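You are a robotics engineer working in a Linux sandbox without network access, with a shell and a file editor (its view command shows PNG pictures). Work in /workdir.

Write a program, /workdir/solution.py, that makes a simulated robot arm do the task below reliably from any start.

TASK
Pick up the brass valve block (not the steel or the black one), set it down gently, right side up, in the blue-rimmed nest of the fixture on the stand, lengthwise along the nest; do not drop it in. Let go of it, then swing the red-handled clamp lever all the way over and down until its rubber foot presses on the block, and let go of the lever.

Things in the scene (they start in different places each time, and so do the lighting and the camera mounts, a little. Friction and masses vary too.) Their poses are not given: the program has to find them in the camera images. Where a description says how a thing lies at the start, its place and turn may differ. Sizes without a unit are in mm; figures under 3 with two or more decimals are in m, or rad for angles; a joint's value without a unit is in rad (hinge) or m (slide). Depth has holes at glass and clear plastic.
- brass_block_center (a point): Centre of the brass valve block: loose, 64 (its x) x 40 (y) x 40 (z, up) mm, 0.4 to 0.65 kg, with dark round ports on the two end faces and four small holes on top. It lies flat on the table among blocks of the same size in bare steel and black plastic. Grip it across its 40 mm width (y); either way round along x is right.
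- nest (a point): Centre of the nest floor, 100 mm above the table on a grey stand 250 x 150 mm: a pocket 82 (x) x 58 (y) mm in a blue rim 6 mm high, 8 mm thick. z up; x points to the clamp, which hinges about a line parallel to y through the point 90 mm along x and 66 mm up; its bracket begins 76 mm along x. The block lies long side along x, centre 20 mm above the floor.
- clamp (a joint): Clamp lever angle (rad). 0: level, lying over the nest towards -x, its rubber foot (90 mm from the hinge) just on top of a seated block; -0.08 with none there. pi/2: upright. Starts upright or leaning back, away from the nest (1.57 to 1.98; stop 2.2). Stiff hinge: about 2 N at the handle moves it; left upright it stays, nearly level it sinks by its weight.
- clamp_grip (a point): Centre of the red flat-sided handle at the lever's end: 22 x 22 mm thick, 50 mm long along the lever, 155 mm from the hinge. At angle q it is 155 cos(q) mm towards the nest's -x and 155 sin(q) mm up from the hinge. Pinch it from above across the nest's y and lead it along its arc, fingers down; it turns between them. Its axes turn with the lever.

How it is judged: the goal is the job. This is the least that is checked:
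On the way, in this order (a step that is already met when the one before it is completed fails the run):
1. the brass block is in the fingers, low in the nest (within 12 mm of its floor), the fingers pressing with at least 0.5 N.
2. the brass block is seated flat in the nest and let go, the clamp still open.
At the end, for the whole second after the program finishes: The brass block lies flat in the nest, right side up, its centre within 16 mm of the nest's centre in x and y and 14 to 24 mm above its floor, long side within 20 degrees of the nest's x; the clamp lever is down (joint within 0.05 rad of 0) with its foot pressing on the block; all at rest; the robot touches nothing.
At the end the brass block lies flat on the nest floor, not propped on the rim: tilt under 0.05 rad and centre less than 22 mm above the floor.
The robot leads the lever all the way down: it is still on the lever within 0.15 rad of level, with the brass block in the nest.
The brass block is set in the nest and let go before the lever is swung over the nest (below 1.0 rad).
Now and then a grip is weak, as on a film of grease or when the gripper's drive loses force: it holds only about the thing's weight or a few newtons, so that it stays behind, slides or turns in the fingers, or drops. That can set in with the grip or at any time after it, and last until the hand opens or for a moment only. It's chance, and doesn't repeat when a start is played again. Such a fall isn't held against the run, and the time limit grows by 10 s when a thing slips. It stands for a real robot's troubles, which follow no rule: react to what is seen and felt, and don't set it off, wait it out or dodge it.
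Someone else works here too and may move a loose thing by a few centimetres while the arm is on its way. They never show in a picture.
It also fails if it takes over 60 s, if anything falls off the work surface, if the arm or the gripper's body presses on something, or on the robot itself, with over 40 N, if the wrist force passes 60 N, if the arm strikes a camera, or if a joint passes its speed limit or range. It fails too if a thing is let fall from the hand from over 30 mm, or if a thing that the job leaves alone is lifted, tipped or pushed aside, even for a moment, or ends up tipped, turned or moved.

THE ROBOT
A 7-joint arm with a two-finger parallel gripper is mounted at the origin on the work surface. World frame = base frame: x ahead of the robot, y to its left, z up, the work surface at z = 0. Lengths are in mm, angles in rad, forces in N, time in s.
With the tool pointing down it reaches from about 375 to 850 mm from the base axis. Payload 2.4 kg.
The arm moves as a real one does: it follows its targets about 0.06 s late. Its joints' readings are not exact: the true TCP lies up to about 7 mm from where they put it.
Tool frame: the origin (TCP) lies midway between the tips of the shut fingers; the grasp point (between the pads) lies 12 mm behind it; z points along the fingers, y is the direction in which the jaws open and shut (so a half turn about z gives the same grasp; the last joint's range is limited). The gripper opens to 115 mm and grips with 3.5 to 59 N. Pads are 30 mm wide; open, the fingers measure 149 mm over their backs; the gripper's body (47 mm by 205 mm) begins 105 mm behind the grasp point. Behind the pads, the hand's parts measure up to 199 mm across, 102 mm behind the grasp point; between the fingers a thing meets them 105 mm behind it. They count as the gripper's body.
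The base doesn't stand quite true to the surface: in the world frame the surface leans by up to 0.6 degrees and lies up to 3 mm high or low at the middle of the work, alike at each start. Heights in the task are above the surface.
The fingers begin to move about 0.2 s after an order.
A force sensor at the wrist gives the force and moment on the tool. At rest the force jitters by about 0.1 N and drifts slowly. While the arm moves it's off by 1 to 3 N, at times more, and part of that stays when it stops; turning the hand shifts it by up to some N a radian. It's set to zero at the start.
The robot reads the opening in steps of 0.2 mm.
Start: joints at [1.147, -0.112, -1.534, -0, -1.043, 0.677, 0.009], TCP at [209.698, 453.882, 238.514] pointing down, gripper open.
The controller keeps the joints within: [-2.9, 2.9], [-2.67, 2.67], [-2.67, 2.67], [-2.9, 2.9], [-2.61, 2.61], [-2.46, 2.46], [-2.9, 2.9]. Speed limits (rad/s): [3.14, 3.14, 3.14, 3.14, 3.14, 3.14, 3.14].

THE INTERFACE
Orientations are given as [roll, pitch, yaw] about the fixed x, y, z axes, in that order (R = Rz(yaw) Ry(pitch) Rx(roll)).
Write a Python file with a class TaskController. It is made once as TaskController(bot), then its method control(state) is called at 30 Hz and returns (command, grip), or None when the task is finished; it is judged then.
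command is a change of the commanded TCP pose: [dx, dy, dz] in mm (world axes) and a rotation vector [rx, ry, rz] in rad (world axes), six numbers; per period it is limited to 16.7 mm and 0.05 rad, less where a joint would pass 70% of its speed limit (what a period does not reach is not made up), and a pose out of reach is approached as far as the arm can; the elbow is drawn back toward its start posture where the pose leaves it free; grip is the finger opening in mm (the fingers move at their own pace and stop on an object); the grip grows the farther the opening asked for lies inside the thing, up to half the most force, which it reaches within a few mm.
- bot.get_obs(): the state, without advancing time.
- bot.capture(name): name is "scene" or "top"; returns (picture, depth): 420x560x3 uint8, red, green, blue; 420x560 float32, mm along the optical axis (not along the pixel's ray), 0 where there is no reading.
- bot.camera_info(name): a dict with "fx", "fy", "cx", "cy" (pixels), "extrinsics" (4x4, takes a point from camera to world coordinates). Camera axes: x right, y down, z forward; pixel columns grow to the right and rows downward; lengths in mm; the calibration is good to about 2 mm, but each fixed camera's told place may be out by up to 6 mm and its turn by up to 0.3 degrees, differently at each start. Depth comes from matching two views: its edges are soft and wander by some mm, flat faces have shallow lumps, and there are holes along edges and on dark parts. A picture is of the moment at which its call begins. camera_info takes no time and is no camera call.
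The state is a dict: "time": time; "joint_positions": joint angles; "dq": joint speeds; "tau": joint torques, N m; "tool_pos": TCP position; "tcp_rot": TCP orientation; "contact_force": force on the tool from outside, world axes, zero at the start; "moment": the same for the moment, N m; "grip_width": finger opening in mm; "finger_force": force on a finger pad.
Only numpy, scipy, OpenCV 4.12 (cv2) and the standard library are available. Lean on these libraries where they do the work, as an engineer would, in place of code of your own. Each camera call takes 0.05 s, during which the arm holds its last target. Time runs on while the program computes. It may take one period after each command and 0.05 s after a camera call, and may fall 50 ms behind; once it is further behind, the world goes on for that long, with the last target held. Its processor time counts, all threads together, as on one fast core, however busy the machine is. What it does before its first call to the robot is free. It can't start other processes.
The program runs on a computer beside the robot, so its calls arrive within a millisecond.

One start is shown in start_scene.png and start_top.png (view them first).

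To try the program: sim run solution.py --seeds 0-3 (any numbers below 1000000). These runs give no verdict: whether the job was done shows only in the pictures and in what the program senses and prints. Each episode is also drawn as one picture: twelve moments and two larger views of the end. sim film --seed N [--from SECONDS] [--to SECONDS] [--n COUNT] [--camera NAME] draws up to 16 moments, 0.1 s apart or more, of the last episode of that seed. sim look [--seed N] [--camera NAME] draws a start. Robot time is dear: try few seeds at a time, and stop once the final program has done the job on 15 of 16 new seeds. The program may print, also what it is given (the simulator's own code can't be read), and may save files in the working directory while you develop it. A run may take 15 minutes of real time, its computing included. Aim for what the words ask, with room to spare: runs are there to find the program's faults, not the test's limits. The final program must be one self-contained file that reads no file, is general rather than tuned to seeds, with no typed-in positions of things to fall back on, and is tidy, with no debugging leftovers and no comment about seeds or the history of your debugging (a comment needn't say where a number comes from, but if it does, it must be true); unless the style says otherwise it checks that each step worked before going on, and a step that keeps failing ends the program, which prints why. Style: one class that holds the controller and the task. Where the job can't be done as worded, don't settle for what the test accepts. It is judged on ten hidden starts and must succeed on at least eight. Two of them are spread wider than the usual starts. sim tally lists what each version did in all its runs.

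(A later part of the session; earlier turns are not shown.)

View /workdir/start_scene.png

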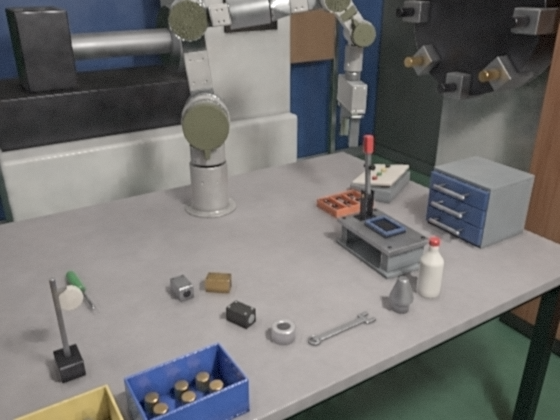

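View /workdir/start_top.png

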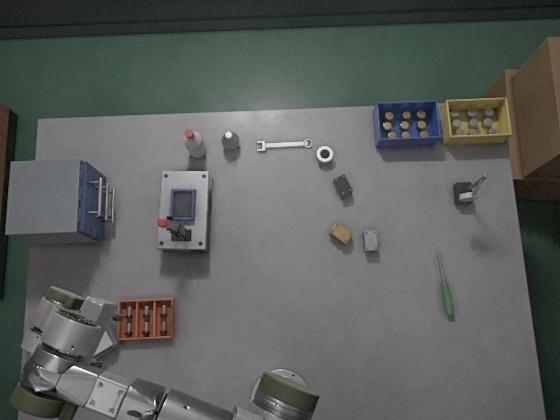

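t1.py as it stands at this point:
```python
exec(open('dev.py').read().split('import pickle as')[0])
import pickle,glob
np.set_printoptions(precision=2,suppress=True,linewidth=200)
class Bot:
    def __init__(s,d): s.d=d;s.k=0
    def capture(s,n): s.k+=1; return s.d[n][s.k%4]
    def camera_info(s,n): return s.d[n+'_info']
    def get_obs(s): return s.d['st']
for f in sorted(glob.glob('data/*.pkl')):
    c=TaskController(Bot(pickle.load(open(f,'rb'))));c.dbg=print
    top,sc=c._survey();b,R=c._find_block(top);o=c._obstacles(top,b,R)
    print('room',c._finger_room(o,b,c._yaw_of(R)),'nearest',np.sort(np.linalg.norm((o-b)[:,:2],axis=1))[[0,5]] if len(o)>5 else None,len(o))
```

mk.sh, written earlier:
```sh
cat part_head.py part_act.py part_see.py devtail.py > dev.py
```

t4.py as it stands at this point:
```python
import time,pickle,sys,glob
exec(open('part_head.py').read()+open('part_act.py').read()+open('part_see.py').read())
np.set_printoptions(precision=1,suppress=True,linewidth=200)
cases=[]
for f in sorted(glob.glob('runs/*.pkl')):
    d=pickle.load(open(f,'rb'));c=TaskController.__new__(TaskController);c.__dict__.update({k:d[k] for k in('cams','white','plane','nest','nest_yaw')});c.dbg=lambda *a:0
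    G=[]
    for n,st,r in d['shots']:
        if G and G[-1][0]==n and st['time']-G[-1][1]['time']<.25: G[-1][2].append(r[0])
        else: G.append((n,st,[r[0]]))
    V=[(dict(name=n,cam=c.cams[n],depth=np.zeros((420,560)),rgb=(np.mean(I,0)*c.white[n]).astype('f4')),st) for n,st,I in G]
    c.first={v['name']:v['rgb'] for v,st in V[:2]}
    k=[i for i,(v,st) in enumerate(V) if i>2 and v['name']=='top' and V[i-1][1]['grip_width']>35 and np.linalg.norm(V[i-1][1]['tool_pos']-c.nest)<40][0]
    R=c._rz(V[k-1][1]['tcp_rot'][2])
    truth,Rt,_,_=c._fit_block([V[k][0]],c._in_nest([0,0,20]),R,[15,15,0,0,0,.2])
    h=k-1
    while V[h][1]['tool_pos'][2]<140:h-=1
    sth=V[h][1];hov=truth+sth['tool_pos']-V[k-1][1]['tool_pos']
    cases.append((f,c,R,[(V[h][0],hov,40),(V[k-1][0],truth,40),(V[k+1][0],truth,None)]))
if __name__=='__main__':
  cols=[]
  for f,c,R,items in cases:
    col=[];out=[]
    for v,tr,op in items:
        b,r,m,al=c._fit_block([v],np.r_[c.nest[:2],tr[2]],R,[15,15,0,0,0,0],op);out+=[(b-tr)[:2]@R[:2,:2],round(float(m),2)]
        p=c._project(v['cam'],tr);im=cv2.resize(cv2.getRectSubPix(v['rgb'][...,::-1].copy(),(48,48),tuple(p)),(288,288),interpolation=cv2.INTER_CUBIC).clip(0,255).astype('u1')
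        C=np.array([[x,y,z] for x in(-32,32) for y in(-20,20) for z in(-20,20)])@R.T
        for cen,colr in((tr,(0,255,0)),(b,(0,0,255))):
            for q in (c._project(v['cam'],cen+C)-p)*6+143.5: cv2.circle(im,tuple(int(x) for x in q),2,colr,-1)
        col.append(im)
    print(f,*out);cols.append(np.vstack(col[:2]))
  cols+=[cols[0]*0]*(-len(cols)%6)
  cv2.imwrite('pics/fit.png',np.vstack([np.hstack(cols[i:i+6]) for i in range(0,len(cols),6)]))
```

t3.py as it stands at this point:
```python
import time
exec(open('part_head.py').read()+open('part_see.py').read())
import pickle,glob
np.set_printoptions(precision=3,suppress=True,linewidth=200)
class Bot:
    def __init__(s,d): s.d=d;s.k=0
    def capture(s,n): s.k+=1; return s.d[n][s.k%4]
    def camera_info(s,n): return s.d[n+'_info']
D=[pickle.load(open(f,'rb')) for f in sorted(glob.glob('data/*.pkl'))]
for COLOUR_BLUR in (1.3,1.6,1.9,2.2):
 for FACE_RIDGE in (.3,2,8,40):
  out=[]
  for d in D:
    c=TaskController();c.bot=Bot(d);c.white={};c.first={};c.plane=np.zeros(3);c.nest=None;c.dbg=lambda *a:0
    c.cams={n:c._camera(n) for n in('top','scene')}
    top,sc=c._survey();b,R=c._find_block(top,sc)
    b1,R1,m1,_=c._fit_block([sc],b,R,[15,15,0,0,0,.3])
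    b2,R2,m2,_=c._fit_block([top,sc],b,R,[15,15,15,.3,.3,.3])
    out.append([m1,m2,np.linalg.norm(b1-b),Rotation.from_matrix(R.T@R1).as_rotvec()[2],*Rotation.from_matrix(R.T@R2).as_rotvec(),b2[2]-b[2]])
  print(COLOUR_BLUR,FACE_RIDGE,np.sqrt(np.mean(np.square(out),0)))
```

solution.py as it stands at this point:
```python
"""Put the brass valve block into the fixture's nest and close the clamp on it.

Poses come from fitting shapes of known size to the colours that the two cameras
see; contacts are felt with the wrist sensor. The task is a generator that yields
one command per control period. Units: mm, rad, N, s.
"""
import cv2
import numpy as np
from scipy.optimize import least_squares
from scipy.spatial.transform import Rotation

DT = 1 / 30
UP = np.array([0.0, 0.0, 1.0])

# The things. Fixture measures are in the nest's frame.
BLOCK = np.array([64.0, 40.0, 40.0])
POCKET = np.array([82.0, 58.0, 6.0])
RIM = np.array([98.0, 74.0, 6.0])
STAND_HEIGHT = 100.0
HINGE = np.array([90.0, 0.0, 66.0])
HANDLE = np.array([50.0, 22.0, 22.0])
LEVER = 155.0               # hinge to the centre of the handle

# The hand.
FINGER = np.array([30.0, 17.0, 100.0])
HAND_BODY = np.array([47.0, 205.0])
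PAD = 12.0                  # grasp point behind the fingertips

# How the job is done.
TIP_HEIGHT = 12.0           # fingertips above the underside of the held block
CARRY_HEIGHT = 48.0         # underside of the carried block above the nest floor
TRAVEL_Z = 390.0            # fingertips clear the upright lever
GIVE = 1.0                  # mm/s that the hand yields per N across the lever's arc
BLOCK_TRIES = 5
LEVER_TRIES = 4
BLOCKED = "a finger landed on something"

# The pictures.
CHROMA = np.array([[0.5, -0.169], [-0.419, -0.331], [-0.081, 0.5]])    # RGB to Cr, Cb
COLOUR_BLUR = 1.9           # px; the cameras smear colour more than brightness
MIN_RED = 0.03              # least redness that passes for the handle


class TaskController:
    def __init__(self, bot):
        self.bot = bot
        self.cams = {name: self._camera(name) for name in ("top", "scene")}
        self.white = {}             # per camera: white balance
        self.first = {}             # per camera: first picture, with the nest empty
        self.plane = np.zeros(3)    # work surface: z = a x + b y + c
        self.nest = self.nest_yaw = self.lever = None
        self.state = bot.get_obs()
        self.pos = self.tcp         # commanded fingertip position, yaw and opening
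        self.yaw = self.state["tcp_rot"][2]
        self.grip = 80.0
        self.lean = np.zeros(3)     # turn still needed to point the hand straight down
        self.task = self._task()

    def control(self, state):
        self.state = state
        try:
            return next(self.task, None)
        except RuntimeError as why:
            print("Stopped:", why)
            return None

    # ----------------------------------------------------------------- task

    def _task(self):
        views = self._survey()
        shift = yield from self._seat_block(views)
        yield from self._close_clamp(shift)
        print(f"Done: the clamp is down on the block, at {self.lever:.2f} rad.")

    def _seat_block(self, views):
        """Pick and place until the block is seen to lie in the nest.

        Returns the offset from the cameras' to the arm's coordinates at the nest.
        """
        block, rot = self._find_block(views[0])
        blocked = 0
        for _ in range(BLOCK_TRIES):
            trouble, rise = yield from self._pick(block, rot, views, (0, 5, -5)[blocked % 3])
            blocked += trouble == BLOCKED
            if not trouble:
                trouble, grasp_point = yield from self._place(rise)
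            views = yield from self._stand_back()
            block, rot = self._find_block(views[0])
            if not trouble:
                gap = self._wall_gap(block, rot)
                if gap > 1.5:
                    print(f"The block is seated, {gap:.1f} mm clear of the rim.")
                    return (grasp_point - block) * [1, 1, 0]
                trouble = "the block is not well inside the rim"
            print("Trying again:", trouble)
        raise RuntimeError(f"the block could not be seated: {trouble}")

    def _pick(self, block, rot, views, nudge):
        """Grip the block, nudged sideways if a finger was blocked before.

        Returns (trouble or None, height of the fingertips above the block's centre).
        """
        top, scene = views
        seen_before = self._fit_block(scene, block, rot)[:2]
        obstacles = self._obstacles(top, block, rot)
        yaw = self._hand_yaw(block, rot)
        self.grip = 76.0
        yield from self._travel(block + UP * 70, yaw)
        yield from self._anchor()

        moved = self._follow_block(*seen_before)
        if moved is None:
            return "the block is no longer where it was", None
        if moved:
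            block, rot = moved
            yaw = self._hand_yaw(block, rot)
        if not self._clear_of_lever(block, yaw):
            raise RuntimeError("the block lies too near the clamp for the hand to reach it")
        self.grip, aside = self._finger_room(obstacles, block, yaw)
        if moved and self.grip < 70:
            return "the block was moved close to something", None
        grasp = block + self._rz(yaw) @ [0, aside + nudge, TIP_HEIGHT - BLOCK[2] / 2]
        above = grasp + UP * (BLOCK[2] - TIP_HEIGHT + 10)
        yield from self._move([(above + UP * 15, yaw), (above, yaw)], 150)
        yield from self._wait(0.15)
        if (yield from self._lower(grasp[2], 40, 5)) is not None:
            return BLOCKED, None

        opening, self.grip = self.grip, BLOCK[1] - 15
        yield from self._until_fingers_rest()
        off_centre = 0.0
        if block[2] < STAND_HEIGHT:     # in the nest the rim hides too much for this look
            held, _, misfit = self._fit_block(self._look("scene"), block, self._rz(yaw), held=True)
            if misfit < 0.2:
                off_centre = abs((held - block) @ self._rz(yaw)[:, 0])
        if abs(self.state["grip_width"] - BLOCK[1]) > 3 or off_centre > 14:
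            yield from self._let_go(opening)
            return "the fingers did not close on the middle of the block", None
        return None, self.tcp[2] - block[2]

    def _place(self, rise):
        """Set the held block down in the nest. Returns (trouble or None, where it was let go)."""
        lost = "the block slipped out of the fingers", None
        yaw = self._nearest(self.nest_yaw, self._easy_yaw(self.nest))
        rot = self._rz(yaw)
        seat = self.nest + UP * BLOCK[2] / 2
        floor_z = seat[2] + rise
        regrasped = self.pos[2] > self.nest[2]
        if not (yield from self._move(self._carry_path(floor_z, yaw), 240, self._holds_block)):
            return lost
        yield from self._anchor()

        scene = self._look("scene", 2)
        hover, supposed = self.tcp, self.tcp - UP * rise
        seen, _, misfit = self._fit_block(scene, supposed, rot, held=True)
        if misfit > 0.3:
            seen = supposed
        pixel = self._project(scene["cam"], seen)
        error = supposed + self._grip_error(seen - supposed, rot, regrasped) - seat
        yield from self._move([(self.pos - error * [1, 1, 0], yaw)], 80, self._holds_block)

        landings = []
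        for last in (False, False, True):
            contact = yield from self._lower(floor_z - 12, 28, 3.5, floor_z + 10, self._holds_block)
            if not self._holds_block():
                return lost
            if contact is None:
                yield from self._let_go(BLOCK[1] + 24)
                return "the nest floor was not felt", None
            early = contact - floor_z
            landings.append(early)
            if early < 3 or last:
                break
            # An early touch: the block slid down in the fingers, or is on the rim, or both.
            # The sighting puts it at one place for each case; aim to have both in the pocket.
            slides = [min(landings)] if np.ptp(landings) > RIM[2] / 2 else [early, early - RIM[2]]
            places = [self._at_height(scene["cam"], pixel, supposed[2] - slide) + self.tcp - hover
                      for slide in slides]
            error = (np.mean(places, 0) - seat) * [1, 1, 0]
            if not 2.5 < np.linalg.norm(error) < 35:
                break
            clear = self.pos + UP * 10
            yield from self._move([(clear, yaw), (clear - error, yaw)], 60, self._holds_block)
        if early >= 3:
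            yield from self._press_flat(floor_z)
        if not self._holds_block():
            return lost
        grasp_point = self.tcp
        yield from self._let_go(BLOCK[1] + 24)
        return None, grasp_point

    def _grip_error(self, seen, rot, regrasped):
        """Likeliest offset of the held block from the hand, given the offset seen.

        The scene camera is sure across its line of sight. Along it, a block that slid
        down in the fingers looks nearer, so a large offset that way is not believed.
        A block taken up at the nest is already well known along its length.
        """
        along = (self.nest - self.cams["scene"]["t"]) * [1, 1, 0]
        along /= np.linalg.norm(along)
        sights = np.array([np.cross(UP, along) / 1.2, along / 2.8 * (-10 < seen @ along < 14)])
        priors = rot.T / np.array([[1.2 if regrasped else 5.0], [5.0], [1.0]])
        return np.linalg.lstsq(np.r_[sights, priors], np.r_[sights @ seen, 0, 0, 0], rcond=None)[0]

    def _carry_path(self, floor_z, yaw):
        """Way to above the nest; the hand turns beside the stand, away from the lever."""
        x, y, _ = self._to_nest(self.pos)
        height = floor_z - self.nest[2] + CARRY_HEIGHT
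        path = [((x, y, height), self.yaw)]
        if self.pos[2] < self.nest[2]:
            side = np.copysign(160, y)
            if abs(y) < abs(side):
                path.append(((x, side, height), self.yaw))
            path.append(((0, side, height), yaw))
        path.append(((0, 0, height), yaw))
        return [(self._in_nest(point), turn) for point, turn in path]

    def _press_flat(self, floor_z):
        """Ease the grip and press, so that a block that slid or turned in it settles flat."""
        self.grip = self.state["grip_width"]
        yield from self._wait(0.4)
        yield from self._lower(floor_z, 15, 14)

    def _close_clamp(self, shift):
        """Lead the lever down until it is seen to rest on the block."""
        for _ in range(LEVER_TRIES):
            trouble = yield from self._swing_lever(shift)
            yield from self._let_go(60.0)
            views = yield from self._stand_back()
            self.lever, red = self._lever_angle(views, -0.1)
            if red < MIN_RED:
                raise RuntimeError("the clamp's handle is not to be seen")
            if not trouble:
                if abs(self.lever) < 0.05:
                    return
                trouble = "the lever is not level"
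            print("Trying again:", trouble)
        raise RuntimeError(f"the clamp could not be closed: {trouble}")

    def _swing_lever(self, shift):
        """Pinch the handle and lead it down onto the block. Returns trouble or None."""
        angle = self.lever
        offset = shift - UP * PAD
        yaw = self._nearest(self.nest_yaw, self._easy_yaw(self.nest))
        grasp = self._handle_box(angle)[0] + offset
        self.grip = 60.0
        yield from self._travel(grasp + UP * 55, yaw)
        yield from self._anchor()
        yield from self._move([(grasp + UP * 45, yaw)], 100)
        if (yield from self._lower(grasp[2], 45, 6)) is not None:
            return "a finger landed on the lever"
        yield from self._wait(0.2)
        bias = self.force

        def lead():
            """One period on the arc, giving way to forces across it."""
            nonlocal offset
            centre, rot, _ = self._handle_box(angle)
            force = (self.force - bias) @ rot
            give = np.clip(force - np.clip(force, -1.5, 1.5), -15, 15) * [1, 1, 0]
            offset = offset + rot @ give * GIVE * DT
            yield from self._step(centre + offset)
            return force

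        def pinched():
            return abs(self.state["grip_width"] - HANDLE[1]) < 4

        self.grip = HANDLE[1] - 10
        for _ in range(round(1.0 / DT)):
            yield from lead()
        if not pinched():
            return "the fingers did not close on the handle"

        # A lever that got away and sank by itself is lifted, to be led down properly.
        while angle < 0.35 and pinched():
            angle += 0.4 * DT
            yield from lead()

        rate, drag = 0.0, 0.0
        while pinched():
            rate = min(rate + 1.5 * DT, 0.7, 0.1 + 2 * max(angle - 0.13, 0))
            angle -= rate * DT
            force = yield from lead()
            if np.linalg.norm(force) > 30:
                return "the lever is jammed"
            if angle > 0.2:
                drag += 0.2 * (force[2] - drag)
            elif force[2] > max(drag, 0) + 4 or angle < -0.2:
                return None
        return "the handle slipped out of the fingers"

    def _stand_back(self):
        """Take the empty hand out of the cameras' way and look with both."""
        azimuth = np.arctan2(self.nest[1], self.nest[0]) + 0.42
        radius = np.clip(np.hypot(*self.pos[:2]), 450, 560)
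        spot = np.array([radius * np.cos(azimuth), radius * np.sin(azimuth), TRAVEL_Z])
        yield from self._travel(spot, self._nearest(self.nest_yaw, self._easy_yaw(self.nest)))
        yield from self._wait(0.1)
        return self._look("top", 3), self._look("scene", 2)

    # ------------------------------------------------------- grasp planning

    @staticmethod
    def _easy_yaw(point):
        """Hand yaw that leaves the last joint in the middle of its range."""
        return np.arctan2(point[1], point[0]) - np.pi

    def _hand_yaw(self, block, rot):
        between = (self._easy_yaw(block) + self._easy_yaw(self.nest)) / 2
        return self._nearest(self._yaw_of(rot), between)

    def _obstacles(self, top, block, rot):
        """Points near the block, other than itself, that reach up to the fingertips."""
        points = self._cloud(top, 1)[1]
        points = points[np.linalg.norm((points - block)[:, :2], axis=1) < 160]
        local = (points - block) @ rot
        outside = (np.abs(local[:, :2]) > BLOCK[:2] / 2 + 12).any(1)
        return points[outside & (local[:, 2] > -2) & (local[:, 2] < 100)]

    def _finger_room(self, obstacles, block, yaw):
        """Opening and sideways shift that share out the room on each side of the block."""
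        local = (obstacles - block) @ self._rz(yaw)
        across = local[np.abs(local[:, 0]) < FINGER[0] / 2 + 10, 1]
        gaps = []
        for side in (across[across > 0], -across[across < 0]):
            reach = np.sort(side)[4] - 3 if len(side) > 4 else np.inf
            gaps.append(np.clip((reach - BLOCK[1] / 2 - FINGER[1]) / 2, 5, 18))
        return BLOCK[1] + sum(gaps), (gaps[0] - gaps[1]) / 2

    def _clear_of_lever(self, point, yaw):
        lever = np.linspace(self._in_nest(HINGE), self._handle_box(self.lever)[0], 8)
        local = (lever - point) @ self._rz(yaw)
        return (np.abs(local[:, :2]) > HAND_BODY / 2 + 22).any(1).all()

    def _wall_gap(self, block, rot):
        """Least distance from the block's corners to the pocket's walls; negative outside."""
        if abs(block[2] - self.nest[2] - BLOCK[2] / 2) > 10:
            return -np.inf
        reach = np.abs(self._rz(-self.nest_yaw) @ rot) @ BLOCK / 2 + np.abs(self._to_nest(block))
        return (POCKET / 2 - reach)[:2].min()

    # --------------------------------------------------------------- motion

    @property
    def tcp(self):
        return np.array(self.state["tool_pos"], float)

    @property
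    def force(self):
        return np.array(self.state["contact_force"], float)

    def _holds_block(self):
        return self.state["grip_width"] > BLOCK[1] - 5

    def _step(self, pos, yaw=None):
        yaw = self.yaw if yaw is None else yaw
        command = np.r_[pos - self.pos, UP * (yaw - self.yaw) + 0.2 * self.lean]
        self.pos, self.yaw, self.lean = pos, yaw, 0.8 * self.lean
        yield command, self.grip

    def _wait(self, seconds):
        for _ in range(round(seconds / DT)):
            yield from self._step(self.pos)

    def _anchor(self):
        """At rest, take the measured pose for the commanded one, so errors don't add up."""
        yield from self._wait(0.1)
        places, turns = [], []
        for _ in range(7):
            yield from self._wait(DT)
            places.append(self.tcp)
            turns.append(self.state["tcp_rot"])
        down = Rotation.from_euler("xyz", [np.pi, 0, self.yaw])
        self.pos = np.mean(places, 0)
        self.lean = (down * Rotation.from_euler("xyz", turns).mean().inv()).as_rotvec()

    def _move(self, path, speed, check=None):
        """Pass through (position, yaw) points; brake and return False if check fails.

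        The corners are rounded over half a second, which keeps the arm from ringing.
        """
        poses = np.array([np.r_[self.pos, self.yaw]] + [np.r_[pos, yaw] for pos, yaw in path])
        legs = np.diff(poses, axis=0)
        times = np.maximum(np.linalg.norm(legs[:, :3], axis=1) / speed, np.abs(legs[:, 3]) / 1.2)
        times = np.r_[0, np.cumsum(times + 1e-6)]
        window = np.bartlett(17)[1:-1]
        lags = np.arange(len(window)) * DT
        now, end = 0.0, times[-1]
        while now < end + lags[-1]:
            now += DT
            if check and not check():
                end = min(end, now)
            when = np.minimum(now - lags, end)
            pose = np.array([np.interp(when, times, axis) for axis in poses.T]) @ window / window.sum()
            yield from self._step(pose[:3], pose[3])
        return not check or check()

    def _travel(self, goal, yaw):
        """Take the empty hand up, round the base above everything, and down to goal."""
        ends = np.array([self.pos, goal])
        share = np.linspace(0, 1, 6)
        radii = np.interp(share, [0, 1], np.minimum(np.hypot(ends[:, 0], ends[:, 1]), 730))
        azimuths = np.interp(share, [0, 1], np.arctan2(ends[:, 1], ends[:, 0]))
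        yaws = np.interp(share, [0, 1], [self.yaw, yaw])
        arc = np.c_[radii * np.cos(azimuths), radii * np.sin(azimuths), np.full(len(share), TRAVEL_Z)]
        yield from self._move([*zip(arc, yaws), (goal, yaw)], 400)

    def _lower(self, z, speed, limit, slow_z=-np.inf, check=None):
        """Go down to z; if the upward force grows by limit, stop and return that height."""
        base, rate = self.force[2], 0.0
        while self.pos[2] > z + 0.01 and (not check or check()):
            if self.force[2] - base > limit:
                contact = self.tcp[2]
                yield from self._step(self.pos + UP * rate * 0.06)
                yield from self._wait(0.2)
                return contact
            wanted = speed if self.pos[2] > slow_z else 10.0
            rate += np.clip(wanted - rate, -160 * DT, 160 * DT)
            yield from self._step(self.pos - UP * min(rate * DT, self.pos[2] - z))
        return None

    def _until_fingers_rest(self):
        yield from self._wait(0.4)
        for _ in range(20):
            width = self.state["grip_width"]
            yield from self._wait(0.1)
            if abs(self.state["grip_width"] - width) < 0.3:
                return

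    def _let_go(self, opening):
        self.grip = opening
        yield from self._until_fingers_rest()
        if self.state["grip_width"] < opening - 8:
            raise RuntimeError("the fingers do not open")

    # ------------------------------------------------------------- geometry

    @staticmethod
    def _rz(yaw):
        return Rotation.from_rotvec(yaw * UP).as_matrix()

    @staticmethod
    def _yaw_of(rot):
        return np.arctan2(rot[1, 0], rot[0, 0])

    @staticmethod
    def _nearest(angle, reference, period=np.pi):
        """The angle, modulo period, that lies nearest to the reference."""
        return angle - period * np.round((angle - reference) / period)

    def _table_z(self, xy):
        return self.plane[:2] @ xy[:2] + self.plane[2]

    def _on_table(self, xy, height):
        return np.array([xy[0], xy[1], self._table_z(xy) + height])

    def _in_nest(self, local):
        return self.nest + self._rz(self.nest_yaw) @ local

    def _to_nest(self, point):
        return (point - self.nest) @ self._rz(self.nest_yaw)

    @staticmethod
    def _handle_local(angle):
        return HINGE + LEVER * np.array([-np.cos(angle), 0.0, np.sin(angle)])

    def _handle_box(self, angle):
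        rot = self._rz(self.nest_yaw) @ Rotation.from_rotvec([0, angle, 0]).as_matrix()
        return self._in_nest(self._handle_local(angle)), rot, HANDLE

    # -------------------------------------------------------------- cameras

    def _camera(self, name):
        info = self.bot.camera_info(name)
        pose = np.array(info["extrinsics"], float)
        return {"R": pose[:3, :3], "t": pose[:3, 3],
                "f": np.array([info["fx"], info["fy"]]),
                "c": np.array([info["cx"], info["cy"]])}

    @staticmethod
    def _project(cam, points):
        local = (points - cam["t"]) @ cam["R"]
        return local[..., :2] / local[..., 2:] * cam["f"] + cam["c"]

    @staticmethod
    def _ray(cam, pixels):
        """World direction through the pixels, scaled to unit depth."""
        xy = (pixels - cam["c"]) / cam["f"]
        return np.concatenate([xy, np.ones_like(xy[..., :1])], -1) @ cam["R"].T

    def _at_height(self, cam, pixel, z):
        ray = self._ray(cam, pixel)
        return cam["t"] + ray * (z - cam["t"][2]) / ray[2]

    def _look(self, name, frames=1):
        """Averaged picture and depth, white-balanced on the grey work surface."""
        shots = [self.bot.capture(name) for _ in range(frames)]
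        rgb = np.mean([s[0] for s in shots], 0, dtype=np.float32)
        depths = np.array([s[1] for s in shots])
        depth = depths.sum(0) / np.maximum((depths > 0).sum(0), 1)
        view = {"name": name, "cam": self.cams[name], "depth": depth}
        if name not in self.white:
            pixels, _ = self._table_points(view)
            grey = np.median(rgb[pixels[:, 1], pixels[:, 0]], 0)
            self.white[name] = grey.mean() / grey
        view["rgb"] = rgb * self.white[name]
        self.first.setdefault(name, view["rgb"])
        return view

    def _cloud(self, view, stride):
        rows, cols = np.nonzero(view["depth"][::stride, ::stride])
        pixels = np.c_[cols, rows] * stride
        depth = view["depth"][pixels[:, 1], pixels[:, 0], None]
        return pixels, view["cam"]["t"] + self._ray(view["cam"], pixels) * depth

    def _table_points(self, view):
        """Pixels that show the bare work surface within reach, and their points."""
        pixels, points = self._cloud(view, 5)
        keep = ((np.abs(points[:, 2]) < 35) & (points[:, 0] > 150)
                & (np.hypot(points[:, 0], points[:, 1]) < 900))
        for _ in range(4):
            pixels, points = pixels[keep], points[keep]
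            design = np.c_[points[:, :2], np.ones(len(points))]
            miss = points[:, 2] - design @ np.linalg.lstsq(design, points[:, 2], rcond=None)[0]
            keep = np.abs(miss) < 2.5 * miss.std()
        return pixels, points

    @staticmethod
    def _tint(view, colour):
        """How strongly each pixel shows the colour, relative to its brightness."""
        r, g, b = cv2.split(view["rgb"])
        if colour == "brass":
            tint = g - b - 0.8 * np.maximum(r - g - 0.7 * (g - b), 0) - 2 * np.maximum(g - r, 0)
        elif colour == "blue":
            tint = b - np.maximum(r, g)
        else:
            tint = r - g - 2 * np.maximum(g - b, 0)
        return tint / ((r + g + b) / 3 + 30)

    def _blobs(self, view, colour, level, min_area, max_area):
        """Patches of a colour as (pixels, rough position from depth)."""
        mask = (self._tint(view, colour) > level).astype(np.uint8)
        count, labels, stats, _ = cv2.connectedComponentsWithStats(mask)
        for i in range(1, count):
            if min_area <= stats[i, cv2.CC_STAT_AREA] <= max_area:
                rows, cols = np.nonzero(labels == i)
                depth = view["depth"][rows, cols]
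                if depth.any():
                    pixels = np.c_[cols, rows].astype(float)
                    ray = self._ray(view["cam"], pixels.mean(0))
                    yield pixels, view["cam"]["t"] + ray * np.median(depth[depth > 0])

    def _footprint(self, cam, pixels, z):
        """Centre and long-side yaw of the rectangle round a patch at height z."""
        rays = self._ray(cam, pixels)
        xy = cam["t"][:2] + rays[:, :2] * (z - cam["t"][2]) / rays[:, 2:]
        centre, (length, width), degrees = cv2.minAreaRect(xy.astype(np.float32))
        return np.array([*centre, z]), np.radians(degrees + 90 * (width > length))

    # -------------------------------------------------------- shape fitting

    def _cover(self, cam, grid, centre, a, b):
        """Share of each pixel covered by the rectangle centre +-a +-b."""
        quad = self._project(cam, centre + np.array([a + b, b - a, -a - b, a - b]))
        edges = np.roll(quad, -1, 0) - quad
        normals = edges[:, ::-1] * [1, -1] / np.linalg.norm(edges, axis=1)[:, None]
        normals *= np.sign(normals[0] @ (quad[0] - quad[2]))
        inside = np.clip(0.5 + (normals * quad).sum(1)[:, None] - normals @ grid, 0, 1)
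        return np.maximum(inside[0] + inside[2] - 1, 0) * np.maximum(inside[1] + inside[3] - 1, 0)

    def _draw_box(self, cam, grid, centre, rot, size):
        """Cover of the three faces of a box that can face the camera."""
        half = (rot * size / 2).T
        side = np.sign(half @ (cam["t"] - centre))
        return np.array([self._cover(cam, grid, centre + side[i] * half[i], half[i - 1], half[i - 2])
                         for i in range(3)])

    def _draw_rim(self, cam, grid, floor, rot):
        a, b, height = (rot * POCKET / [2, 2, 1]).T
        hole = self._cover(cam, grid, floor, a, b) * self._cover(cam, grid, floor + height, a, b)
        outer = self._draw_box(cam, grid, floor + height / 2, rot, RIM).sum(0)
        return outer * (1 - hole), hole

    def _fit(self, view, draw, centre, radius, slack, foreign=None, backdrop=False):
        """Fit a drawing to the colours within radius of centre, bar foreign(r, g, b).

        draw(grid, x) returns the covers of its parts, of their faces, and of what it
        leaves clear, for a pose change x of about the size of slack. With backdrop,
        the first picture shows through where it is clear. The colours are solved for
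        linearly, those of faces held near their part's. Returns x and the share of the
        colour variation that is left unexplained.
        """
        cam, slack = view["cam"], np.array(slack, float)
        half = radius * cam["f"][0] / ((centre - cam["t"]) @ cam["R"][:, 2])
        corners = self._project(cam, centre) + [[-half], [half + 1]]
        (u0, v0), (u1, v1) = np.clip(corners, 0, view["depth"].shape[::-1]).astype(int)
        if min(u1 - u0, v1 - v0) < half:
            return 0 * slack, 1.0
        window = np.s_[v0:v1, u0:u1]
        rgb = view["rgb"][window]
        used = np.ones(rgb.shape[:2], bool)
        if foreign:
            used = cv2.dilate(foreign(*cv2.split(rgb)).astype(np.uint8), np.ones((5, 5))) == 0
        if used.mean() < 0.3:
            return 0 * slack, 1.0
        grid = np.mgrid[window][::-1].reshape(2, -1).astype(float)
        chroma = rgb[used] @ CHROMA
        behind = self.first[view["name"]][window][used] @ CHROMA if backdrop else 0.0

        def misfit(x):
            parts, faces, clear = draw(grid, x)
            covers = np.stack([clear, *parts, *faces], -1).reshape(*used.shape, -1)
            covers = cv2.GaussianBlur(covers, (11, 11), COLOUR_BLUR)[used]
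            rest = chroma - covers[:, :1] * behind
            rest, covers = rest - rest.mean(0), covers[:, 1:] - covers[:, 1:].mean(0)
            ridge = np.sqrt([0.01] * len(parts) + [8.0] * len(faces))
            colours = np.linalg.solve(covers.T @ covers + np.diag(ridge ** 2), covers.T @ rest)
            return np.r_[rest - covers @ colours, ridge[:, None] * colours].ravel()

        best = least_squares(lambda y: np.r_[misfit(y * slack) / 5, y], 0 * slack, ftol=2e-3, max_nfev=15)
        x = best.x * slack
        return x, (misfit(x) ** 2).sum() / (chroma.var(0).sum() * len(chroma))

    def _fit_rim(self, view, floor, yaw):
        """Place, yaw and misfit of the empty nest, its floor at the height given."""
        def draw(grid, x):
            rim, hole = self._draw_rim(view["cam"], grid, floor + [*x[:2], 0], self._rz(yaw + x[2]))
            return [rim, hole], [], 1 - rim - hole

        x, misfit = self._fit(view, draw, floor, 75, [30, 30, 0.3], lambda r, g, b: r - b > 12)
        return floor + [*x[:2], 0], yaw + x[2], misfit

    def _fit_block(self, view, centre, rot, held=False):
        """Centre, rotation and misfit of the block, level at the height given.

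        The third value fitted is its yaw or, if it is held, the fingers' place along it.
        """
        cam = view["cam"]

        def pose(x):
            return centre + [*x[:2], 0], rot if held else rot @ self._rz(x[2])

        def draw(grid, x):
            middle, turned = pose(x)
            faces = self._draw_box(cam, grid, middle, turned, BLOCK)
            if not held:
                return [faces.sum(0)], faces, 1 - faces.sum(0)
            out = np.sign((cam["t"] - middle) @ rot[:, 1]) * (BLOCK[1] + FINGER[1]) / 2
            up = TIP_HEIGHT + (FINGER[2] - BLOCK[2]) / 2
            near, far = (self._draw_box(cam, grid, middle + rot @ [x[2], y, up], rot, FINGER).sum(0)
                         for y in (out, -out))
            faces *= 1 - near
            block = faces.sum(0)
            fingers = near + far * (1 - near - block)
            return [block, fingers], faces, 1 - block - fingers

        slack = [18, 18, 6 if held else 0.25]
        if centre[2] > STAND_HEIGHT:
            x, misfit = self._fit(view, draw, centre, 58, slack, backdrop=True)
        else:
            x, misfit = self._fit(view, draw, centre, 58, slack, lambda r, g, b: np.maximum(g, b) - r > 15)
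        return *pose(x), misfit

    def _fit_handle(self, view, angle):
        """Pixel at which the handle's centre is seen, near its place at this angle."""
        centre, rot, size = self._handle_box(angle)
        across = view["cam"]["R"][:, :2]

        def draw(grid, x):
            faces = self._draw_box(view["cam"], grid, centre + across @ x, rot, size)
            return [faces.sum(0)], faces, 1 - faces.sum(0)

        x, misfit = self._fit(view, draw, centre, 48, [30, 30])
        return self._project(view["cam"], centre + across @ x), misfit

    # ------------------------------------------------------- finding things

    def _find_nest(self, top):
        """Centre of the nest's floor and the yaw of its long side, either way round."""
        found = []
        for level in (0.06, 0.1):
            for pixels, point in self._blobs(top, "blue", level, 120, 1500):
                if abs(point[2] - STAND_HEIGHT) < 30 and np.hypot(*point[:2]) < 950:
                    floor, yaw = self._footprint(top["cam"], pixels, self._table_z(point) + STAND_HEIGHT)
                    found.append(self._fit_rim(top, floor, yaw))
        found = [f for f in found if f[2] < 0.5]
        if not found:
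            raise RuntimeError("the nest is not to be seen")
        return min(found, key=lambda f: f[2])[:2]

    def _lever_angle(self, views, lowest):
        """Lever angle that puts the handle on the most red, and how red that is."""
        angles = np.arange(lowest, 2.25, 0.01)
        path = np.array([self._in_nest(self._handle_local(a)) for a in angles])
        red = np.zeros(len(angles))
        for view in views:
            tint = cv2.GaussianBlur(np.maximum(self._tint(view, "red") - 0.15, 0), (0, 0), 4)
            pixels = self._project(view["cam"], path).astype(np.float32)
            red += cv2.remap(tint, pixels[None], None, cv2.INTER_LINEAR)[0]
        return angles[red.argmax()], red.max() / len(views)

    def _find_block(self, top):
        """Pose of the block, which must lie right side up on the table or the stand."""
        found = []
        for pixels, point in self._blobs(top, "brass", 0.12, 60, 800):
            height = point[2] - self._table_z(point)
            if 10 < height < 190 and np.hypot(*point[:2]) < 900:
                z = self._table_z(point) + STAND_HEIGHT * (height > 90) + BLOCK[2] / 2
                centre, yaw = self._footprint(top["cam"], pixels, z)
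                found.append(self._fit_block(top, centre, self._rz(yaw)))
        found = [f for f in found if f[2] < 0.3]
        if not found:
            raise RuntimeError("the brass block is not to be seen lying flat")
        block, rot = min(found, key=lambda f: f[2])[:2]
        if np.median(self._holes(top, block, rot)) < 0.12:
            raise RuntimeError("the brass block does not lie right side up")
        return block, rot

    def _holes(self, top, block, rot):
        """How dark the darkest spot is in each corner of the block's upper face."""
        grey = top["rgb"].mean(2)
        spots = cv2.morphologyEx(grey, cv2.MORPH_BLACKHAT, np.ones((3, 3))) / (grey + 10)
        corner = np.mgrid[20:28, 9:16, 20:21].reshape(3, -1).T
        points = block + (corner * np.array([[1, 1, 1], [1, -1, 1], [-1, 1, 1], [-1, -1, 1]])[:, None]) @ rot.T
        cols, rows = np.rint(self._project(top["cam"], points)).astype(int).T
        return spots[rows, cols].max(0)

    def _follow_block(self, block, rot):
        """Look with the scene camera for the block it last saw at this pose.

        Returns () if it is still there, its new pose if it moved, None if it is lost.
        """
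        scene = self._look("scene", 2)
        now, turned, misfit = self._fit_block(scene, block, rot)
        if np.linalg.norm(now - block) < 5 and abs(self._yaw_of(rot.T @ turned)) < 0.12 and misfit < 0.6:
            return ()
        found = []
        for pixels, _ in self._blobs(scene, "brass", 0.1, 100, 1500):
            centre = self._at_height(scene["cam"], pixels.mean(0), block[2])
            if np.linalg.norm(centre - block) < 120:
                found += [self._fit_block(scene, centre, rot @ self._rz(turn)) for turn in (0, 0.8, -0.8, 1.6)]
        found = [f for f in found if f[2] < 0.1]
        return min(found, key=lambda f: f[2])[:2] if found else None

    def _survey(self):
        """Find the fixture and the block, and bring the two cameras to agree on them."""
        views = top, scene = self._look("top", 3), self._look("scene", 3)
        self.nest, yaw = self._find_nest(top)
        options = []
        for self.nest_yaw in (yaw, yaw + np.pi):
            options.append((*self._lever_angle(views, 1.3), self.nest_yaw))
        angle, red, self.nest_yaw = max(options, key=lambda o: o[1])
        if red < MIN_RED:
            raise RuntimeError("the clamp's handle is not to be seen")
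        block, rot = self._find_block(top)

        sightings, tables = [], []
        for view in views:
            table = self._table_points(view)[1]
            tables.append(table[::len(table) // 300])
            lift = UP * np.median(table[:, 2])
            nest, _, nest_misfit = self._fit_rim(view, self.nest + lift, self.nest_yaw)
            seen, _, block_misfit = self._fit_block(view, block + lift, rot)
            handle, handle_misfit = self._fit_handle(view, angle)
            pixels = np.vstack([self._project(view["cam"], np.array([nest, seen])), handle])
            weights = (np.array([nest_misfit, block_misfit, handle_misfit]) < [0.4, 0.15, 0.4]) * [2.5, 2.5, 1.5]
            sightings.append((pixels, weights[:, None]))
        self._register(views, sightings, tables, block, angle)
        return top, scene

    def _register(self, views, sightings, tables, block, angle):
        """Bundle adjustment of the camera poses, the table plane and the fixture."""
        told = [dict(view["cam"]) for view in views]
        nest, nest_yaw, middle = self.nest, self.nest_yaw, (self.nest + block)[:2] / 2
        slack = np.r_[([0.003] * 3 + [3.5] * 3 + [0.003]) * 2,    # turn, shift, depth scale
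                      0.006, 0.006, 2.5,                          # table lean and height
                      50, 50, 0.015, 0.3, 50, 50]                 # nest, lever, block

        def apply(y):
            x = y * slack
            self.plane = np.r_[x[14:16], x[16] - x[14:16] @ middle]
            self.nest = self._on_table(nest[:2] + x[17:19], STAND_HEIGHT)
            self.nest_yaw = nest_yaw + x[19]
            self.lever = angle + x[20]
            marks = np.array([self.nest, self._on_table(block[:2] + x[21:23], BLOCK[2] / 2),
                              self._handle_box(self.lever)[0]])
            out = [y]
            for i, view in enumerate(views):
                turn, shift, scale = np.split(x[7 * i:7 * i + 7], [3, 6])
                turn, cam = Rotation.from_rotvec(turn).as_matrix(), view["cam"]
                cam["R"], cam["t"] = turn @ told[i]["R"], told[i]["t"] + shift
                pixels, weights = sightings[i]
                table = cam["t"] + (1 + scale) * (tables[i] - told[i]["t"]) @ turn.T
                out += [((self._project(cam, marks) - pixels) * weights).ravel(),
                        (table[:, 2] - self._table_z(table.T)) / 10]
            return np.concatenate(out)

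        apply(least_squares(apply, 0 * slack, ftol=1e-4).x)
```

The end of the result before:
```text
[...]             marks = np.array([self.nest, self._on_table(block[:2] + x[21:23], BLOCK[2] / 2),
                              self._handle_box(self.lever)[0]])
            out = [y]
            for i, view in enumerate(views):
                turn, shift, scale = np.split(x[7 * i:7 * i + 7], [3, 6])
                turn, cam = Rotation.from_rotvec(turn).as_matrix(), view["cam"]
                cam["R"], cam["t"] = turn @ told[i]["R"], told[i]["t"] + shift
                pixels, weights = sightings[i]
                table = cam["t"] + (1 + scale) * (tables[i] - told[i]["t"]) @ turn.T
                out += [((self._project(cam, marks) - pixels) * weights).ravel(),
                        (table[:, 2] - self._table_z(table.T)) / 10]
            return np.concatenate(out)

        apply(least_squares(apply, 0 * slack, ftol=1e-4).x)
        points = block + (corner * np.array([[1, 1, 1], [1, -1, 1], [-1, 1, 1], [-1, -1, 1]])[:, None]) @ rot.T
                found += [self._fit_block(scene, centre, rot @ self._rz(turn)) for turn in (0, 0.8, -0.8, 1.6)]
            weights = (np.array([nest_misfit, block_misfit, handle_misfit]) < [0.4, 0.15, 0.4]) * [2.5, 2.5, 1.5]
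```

```bash
cd /workdir; cat >> t1.py <<'E'
ims=[]
for f in sorted(glob.glob('data/*.pkl')):
    c=TaskController(Bot(pickle.load(open(f,'rb'))));c.dbg=lambda *a:0
    top,sc=c._survey();rows=[]
    for smooth,thr in((0,18),(1,12)):
        v=dict(top)
        if smooth: v['depth']=cv2.medianBlur(top['depth'].astype('f4'),5)
        px,P=c._cloud(v,1);m=(P[:,2]-c._table_z(P.T))>thr
        im=top['rgb'][...,::-1].clip(0,255).astype('u1').copy();im[px[m,1],px[m,0],2]=200
        rows.append(cv2.resize(im[150:280,250:400],None,fx=3,fy=3,interpolation=cv2.INTER_NEAREST))
    ims.append(np.vstack(rows))
cv2.imwrite('pics/fit.png',np.vstack([np.hstack(ims[:4]),np.hstack(ims[4:])]))
E
python3 t1.py >/dev/null
```

View /workdir/pics/fit.png

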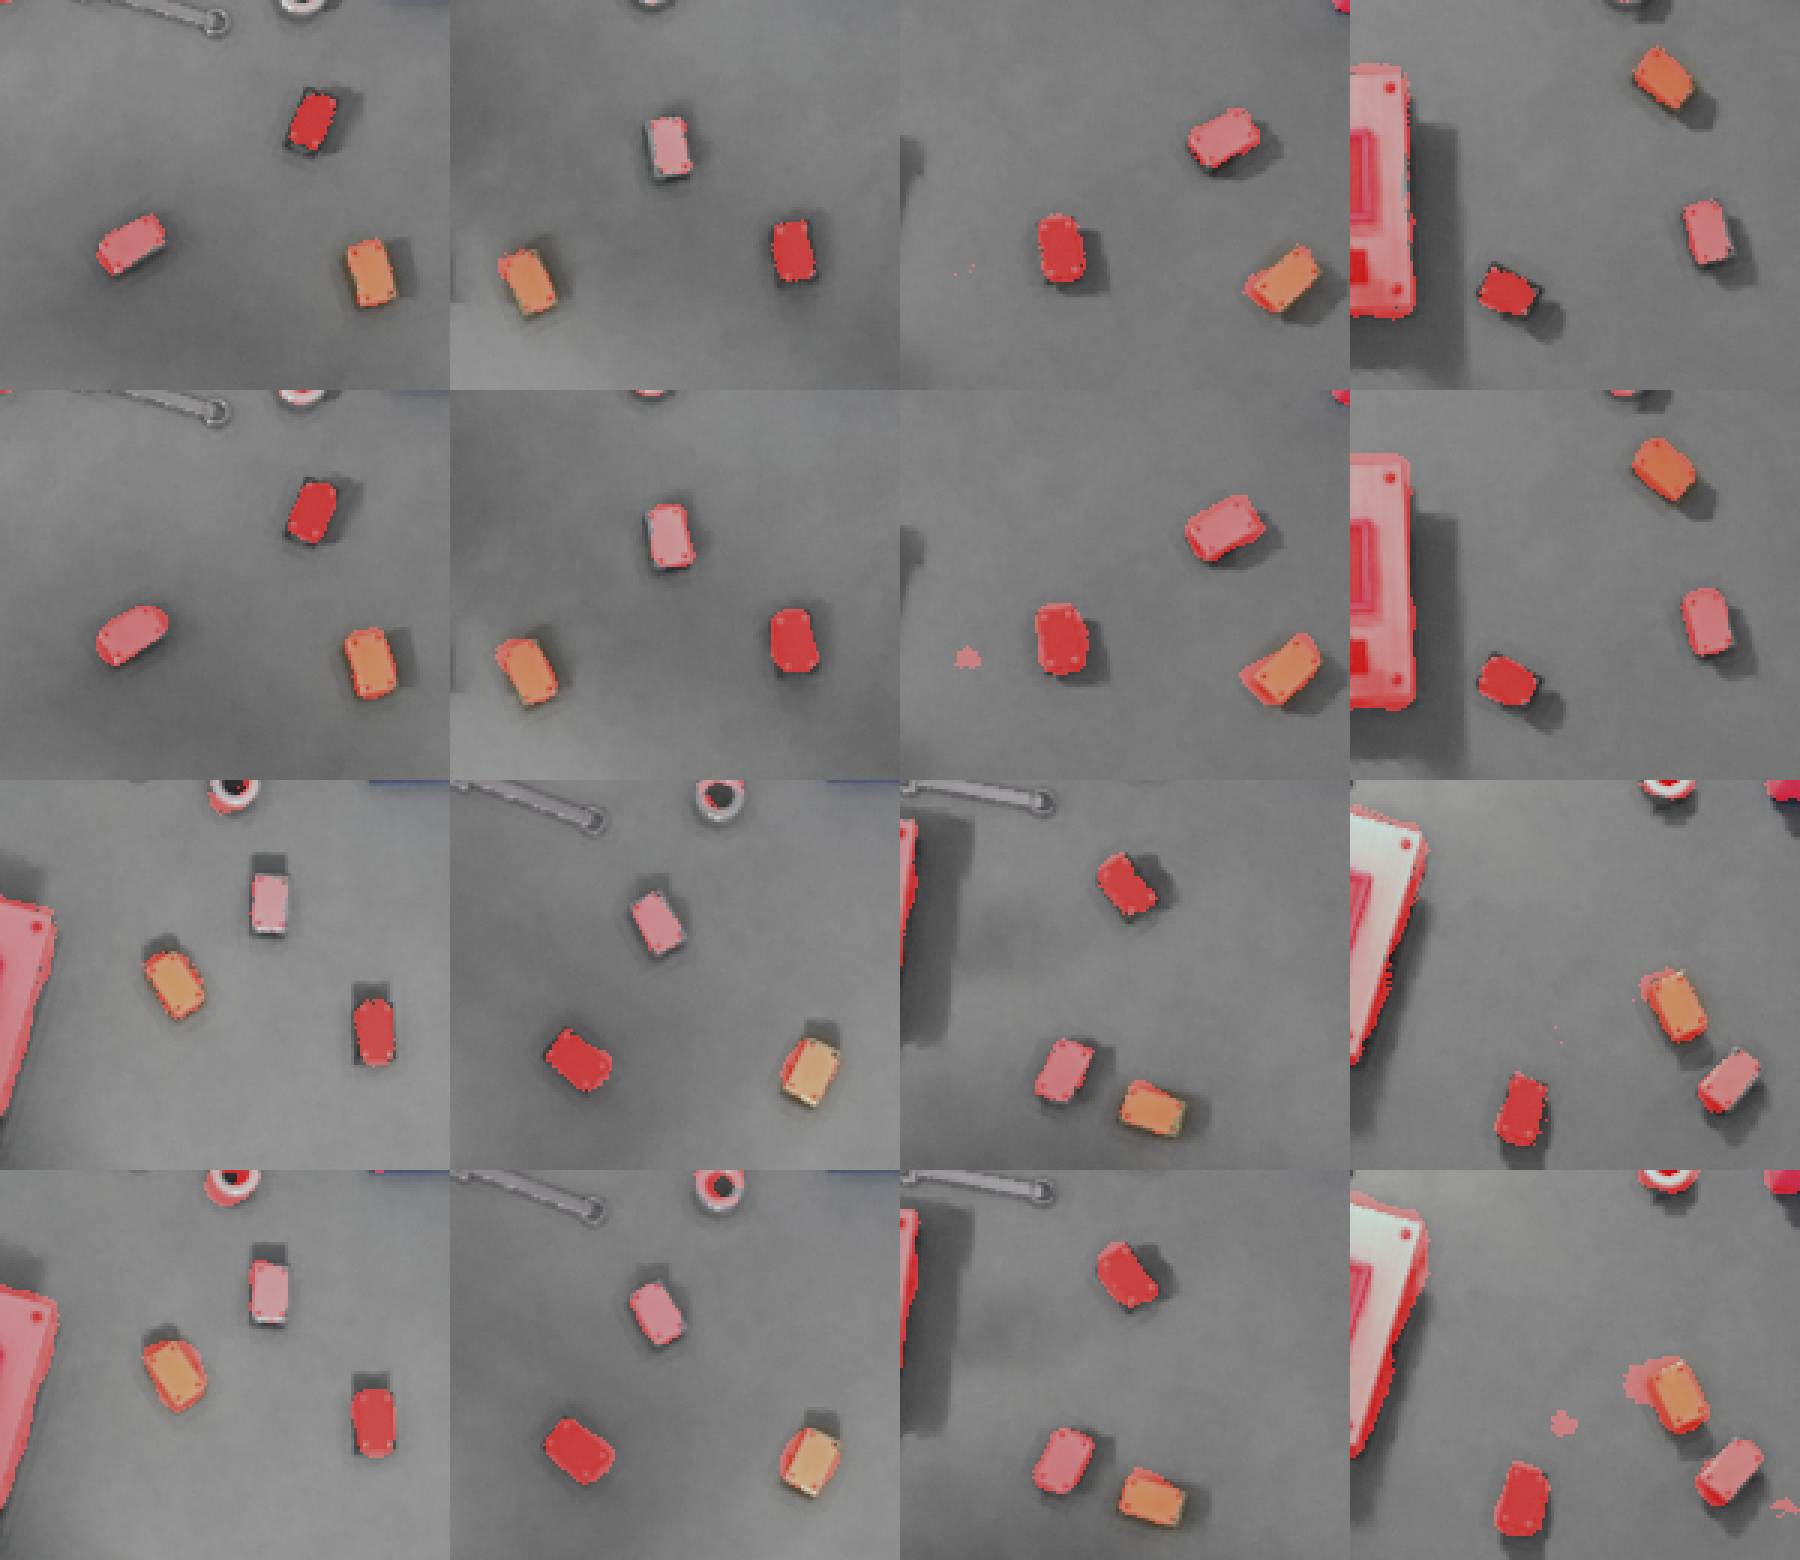

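```bash
cd /workdir; python3 - <<'E'
def rep(a,b):
    global s
    assert a in s,a
    s=s.replace(a,b)
s=open('part_act.py').read()
rep("BLOCK[:2] / 2 + 12","BLOCK[:2] / 2 + 17")
rep("that reach up to the fingertips.","that could be in the fingers' way.")
open('part_act.py','w').write(s)
s=open('part_see.py').read()
rep('''        points = block + (corner * np.array([[1, 1, 1], [1, -1, 1], [-1, 1, 1], [-1, -1, 1]])[:, None]) @ rot.T
''','''        mirrors = np.array([[[x, y, 1]] for x in (1, -1) for y in (1, -1)])
        points = block + (corner * mirrors) @ rot.T
''')
rep('''self._rz(turn)) for turn in (0, 0.8''','''self._rz(turn))
                          for turn in (0, 0.8''')
rep('''            weights = (np.array([nest_misfit, block_misfit, handle_misfit]) < [0.4, 0.15, 0.4]) * [2.5, 2.5, 1.5]
            sightings.append((pixels, weights[:, None]))
''','''            trusted = np.array([nest_misfit < 0.4, block_misfit < 0.15, handle_misfit < 0.4])
            sightings.append((pixels, (trusted * [2.5, 2.5, 1.5])[:, None]))
''')
rep('''        for self.nest_yaw in (yaw, yaw + np.pi):
''','''        for flip in (0, np.pi):     # the handle shows which end of the nest the clamp is at
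            self.nest_yaw = yaw + flip
''')
open('part_see.py','w').write(s)
E
sh mk.sh; sim run solution.py --seeds 100-107 | grep -v drawn
```

```text
seed 100: ran (29.72 s, 0.17 s of it while the program computed)
  peaks (forces smoothed over 0.04 s; joint_speed as a share of its limit): {'wrist_N': 11.89, 'joint_speed': 0.54}
  printed:
    The block is seated, 6.9 mm clear of the rim.
    Done: the clamp is down on the block, at -0.02 rad.
seed 101: ran (31.01 s, 0.16 s of it while the program computed)
  peaks (forces smoothed over 0.04 s; joint_speed as a share of its limit): {'wrist_N': 12.21, 'joint_speed': 0.3}
  printed:
    The block is seated, 5.6 mm clear of the rim.
    Done: the clamp is down on the block, at 0.02 rad.
seed 102: ran (30.03 s, 0.22 s of it while the program computed)
  peaks (forces smoothed over 0.04 s; joint_speed as a share of its limit): {'wrist_N': 10.72, 'joint_speed': 0.28}; upsets: ['brass_block was moved 26 mm at 4.0 s']
  printed:
    The block is seated, 5.2 mm clear of the rim.
    Done: the clamp is down on the block, at 0.02 rad.
seed 103: ran (29.74 s, 0.26 s of it while the program computed)
  peaks (forces smoothed over 0.04 s; joint_speed as a share of its limit): {'wrist_N': 9.71, 'joint_speed': 0.36}; upsets: ['brass_block was moved 18 mm at 3.5 s']
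  printed:
    The block is seated, 4.8 mm clear of the rim.
    Done: the clamp is down on the block, at -0.01 rad.
seed 104: ran (29.42 s, 0.17 s of it while the program computed)
  peaks (forces smoothed over 0.04 s; joint_speed as a share of its limit): {'wrist_N': 10.31, 'joint_speed': 0.28}
  printed:
    The block is seated, 4.8 mm clear of the rim.
    Done: the clamp is down on the block, at 0.01 rad.
seed 105: ran (30.71 s, 0.29 s of it while the program computed)
  peaks (forces smoothed over 0.04 s; joint_speed as a share of its limit): {'wrist_N': 9.9, 'joint_speed': 0.36}; upsets: ['brass_block was moved 29 mm at 3.8 s']
  printed:
    The block is seated, 4.1 mm clear of the rim.
    Done: the clamp is down on the block, at -0.00 rad.
seed 106: ran (29.95 s, 0.17 s of it while the program computed)
  peaks (forces smoothed over 0.04 s; joint_speed as a share of its limit): {'wrist_N': 13.76, 'joint_speed': 0.48}
  printed:
    The block is seated, 7.3 mm clear of the rim.
    Done: the clamp is down on the block, at -0.01 rad.
seed 107: ran (28.39 s, 0.14 s of it while the program computed)
  peaks (forces smoothed over 0.04 s; joint_speed as a share of its limit): {'wrist_N': 12.36, 'joint_speed': 0.39}
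  printed:
    The block is seated, 5.4 mm clear of the rim.
    Done: the clamp is down on the block, at -0.00 rad.
8 run
```

```bash
cd /workdir; sim run solution.py --seeds 108-115 | grep -v drawn; ls -t pics | head -17
```

```text
seed 108: ran (39.86 s, 0.24 s of it while the program computed)
  peaks (forces smoothed over 0.04 s; joint_speed as a share of its limit): {'wrist_N': 12.36, 'joint_speed': 0.54}; upsets: ['brass_block was moved 27 mm at 3.4 s']
  printed:
    Trying again: the block slipped out of the fingers
    The block is seated, 7.3 mm clear of the rim.
    Done: the clamp is down on the block, at 0.01 rad.
seed 109: ran (29.37 s, 0.16 s of it while the program computed)
  peaks (forces smoothed over 0.04 s; joint_speed as a share of its limit): {'wrist_N': 9.47, 'joint_speed': 0.28}
  printed:
    The block is seated, 8.3 mm clear of the rim.
    Done: the clamp is down on the block, at 0.02 rad.
seed 110: ran (30.31 s, 0.19 s of it while the program computed)
  peaks (forces smoothed over 0.04 s; joint_speed as a share of its limit): {'wrist_N': 13.35, 'joint_speed': 0.28}
  printed:
    The block is seated, 3.1 mm clear of the rim.
    Done: the clamp is down on the block, at 0.01 rad.
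seed 111: ran (30.83 s, 0.15 s of it while the program computed)
  peaks (forces smoothed over 0.04 s; joint_speed as a share of its limit): {'wrist_N': 13.24, 'joint_speed': 0.31}
  printed:
    The block is seated, 8.2 mm clear of the rim.
    Done: the clamp is down on the block, at -0.00 rad.
seed 112: ran (31.57 s, 0.15 s of it while the program computed)
  peaks (forces smoothed over 0.04 s; joint_speed as a share of its limit): {'wrist_N': 8.86, 'joint_speed': 0.29}
  printed:
    The block is seated, 6.3 mm clear of the rim.
    Done: the clamp is down on the block, at -0.00 rad.
seed 113: ran (30.46 s, 0.17 s of it while the program computed)
  peaks (forces smoothed over 0.04 s; joint_speed as a share of its limit): {'wrist_N': 11.59, 'joint_speed': 0.28}
  printed:
    The block is seated, 5.6 mm clear of the rim.
    Done: the clamp is down on the block, at 0.02 rad.
seed 114: ran (29.88 s, 0.17 s of it while the program computed)
  peaks (forces smoothed over 0.04 s; joint_speed as a share of its limit): {'wrist_N': 10.03, 'joint_speed': 0.29}
  printed:
    The block is seated, 5.4 mm clear of the rim.
    Done: the clamp is down on the block, at 0.04 rad.
seed 115: ran (30.17 s, 0.15 s of it while the program computed)
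  peaks (forces smoothed over 0.04 s; joint_speed as a share of its limit): {'wrist_N': 9.11, 'joint_speed': 0.28}
  printed:
    The block is seated, 7.4 mm clear of the rim.
    Done: the clamp is down on the block, at 0.01 rad.
8 run
film_50_115.png
film_50_114.png
film_50_113.png
film_50_112.png
film_50_111.png
film_50_110.png
film_50_109.png
film_50_108.png
film_42_107.png
film_42_106.png
film_42_105.png
film_42_104.png
film_42_103.png
film_42_102.png
film_42_101.png
film_42_100.png
fit.png
```

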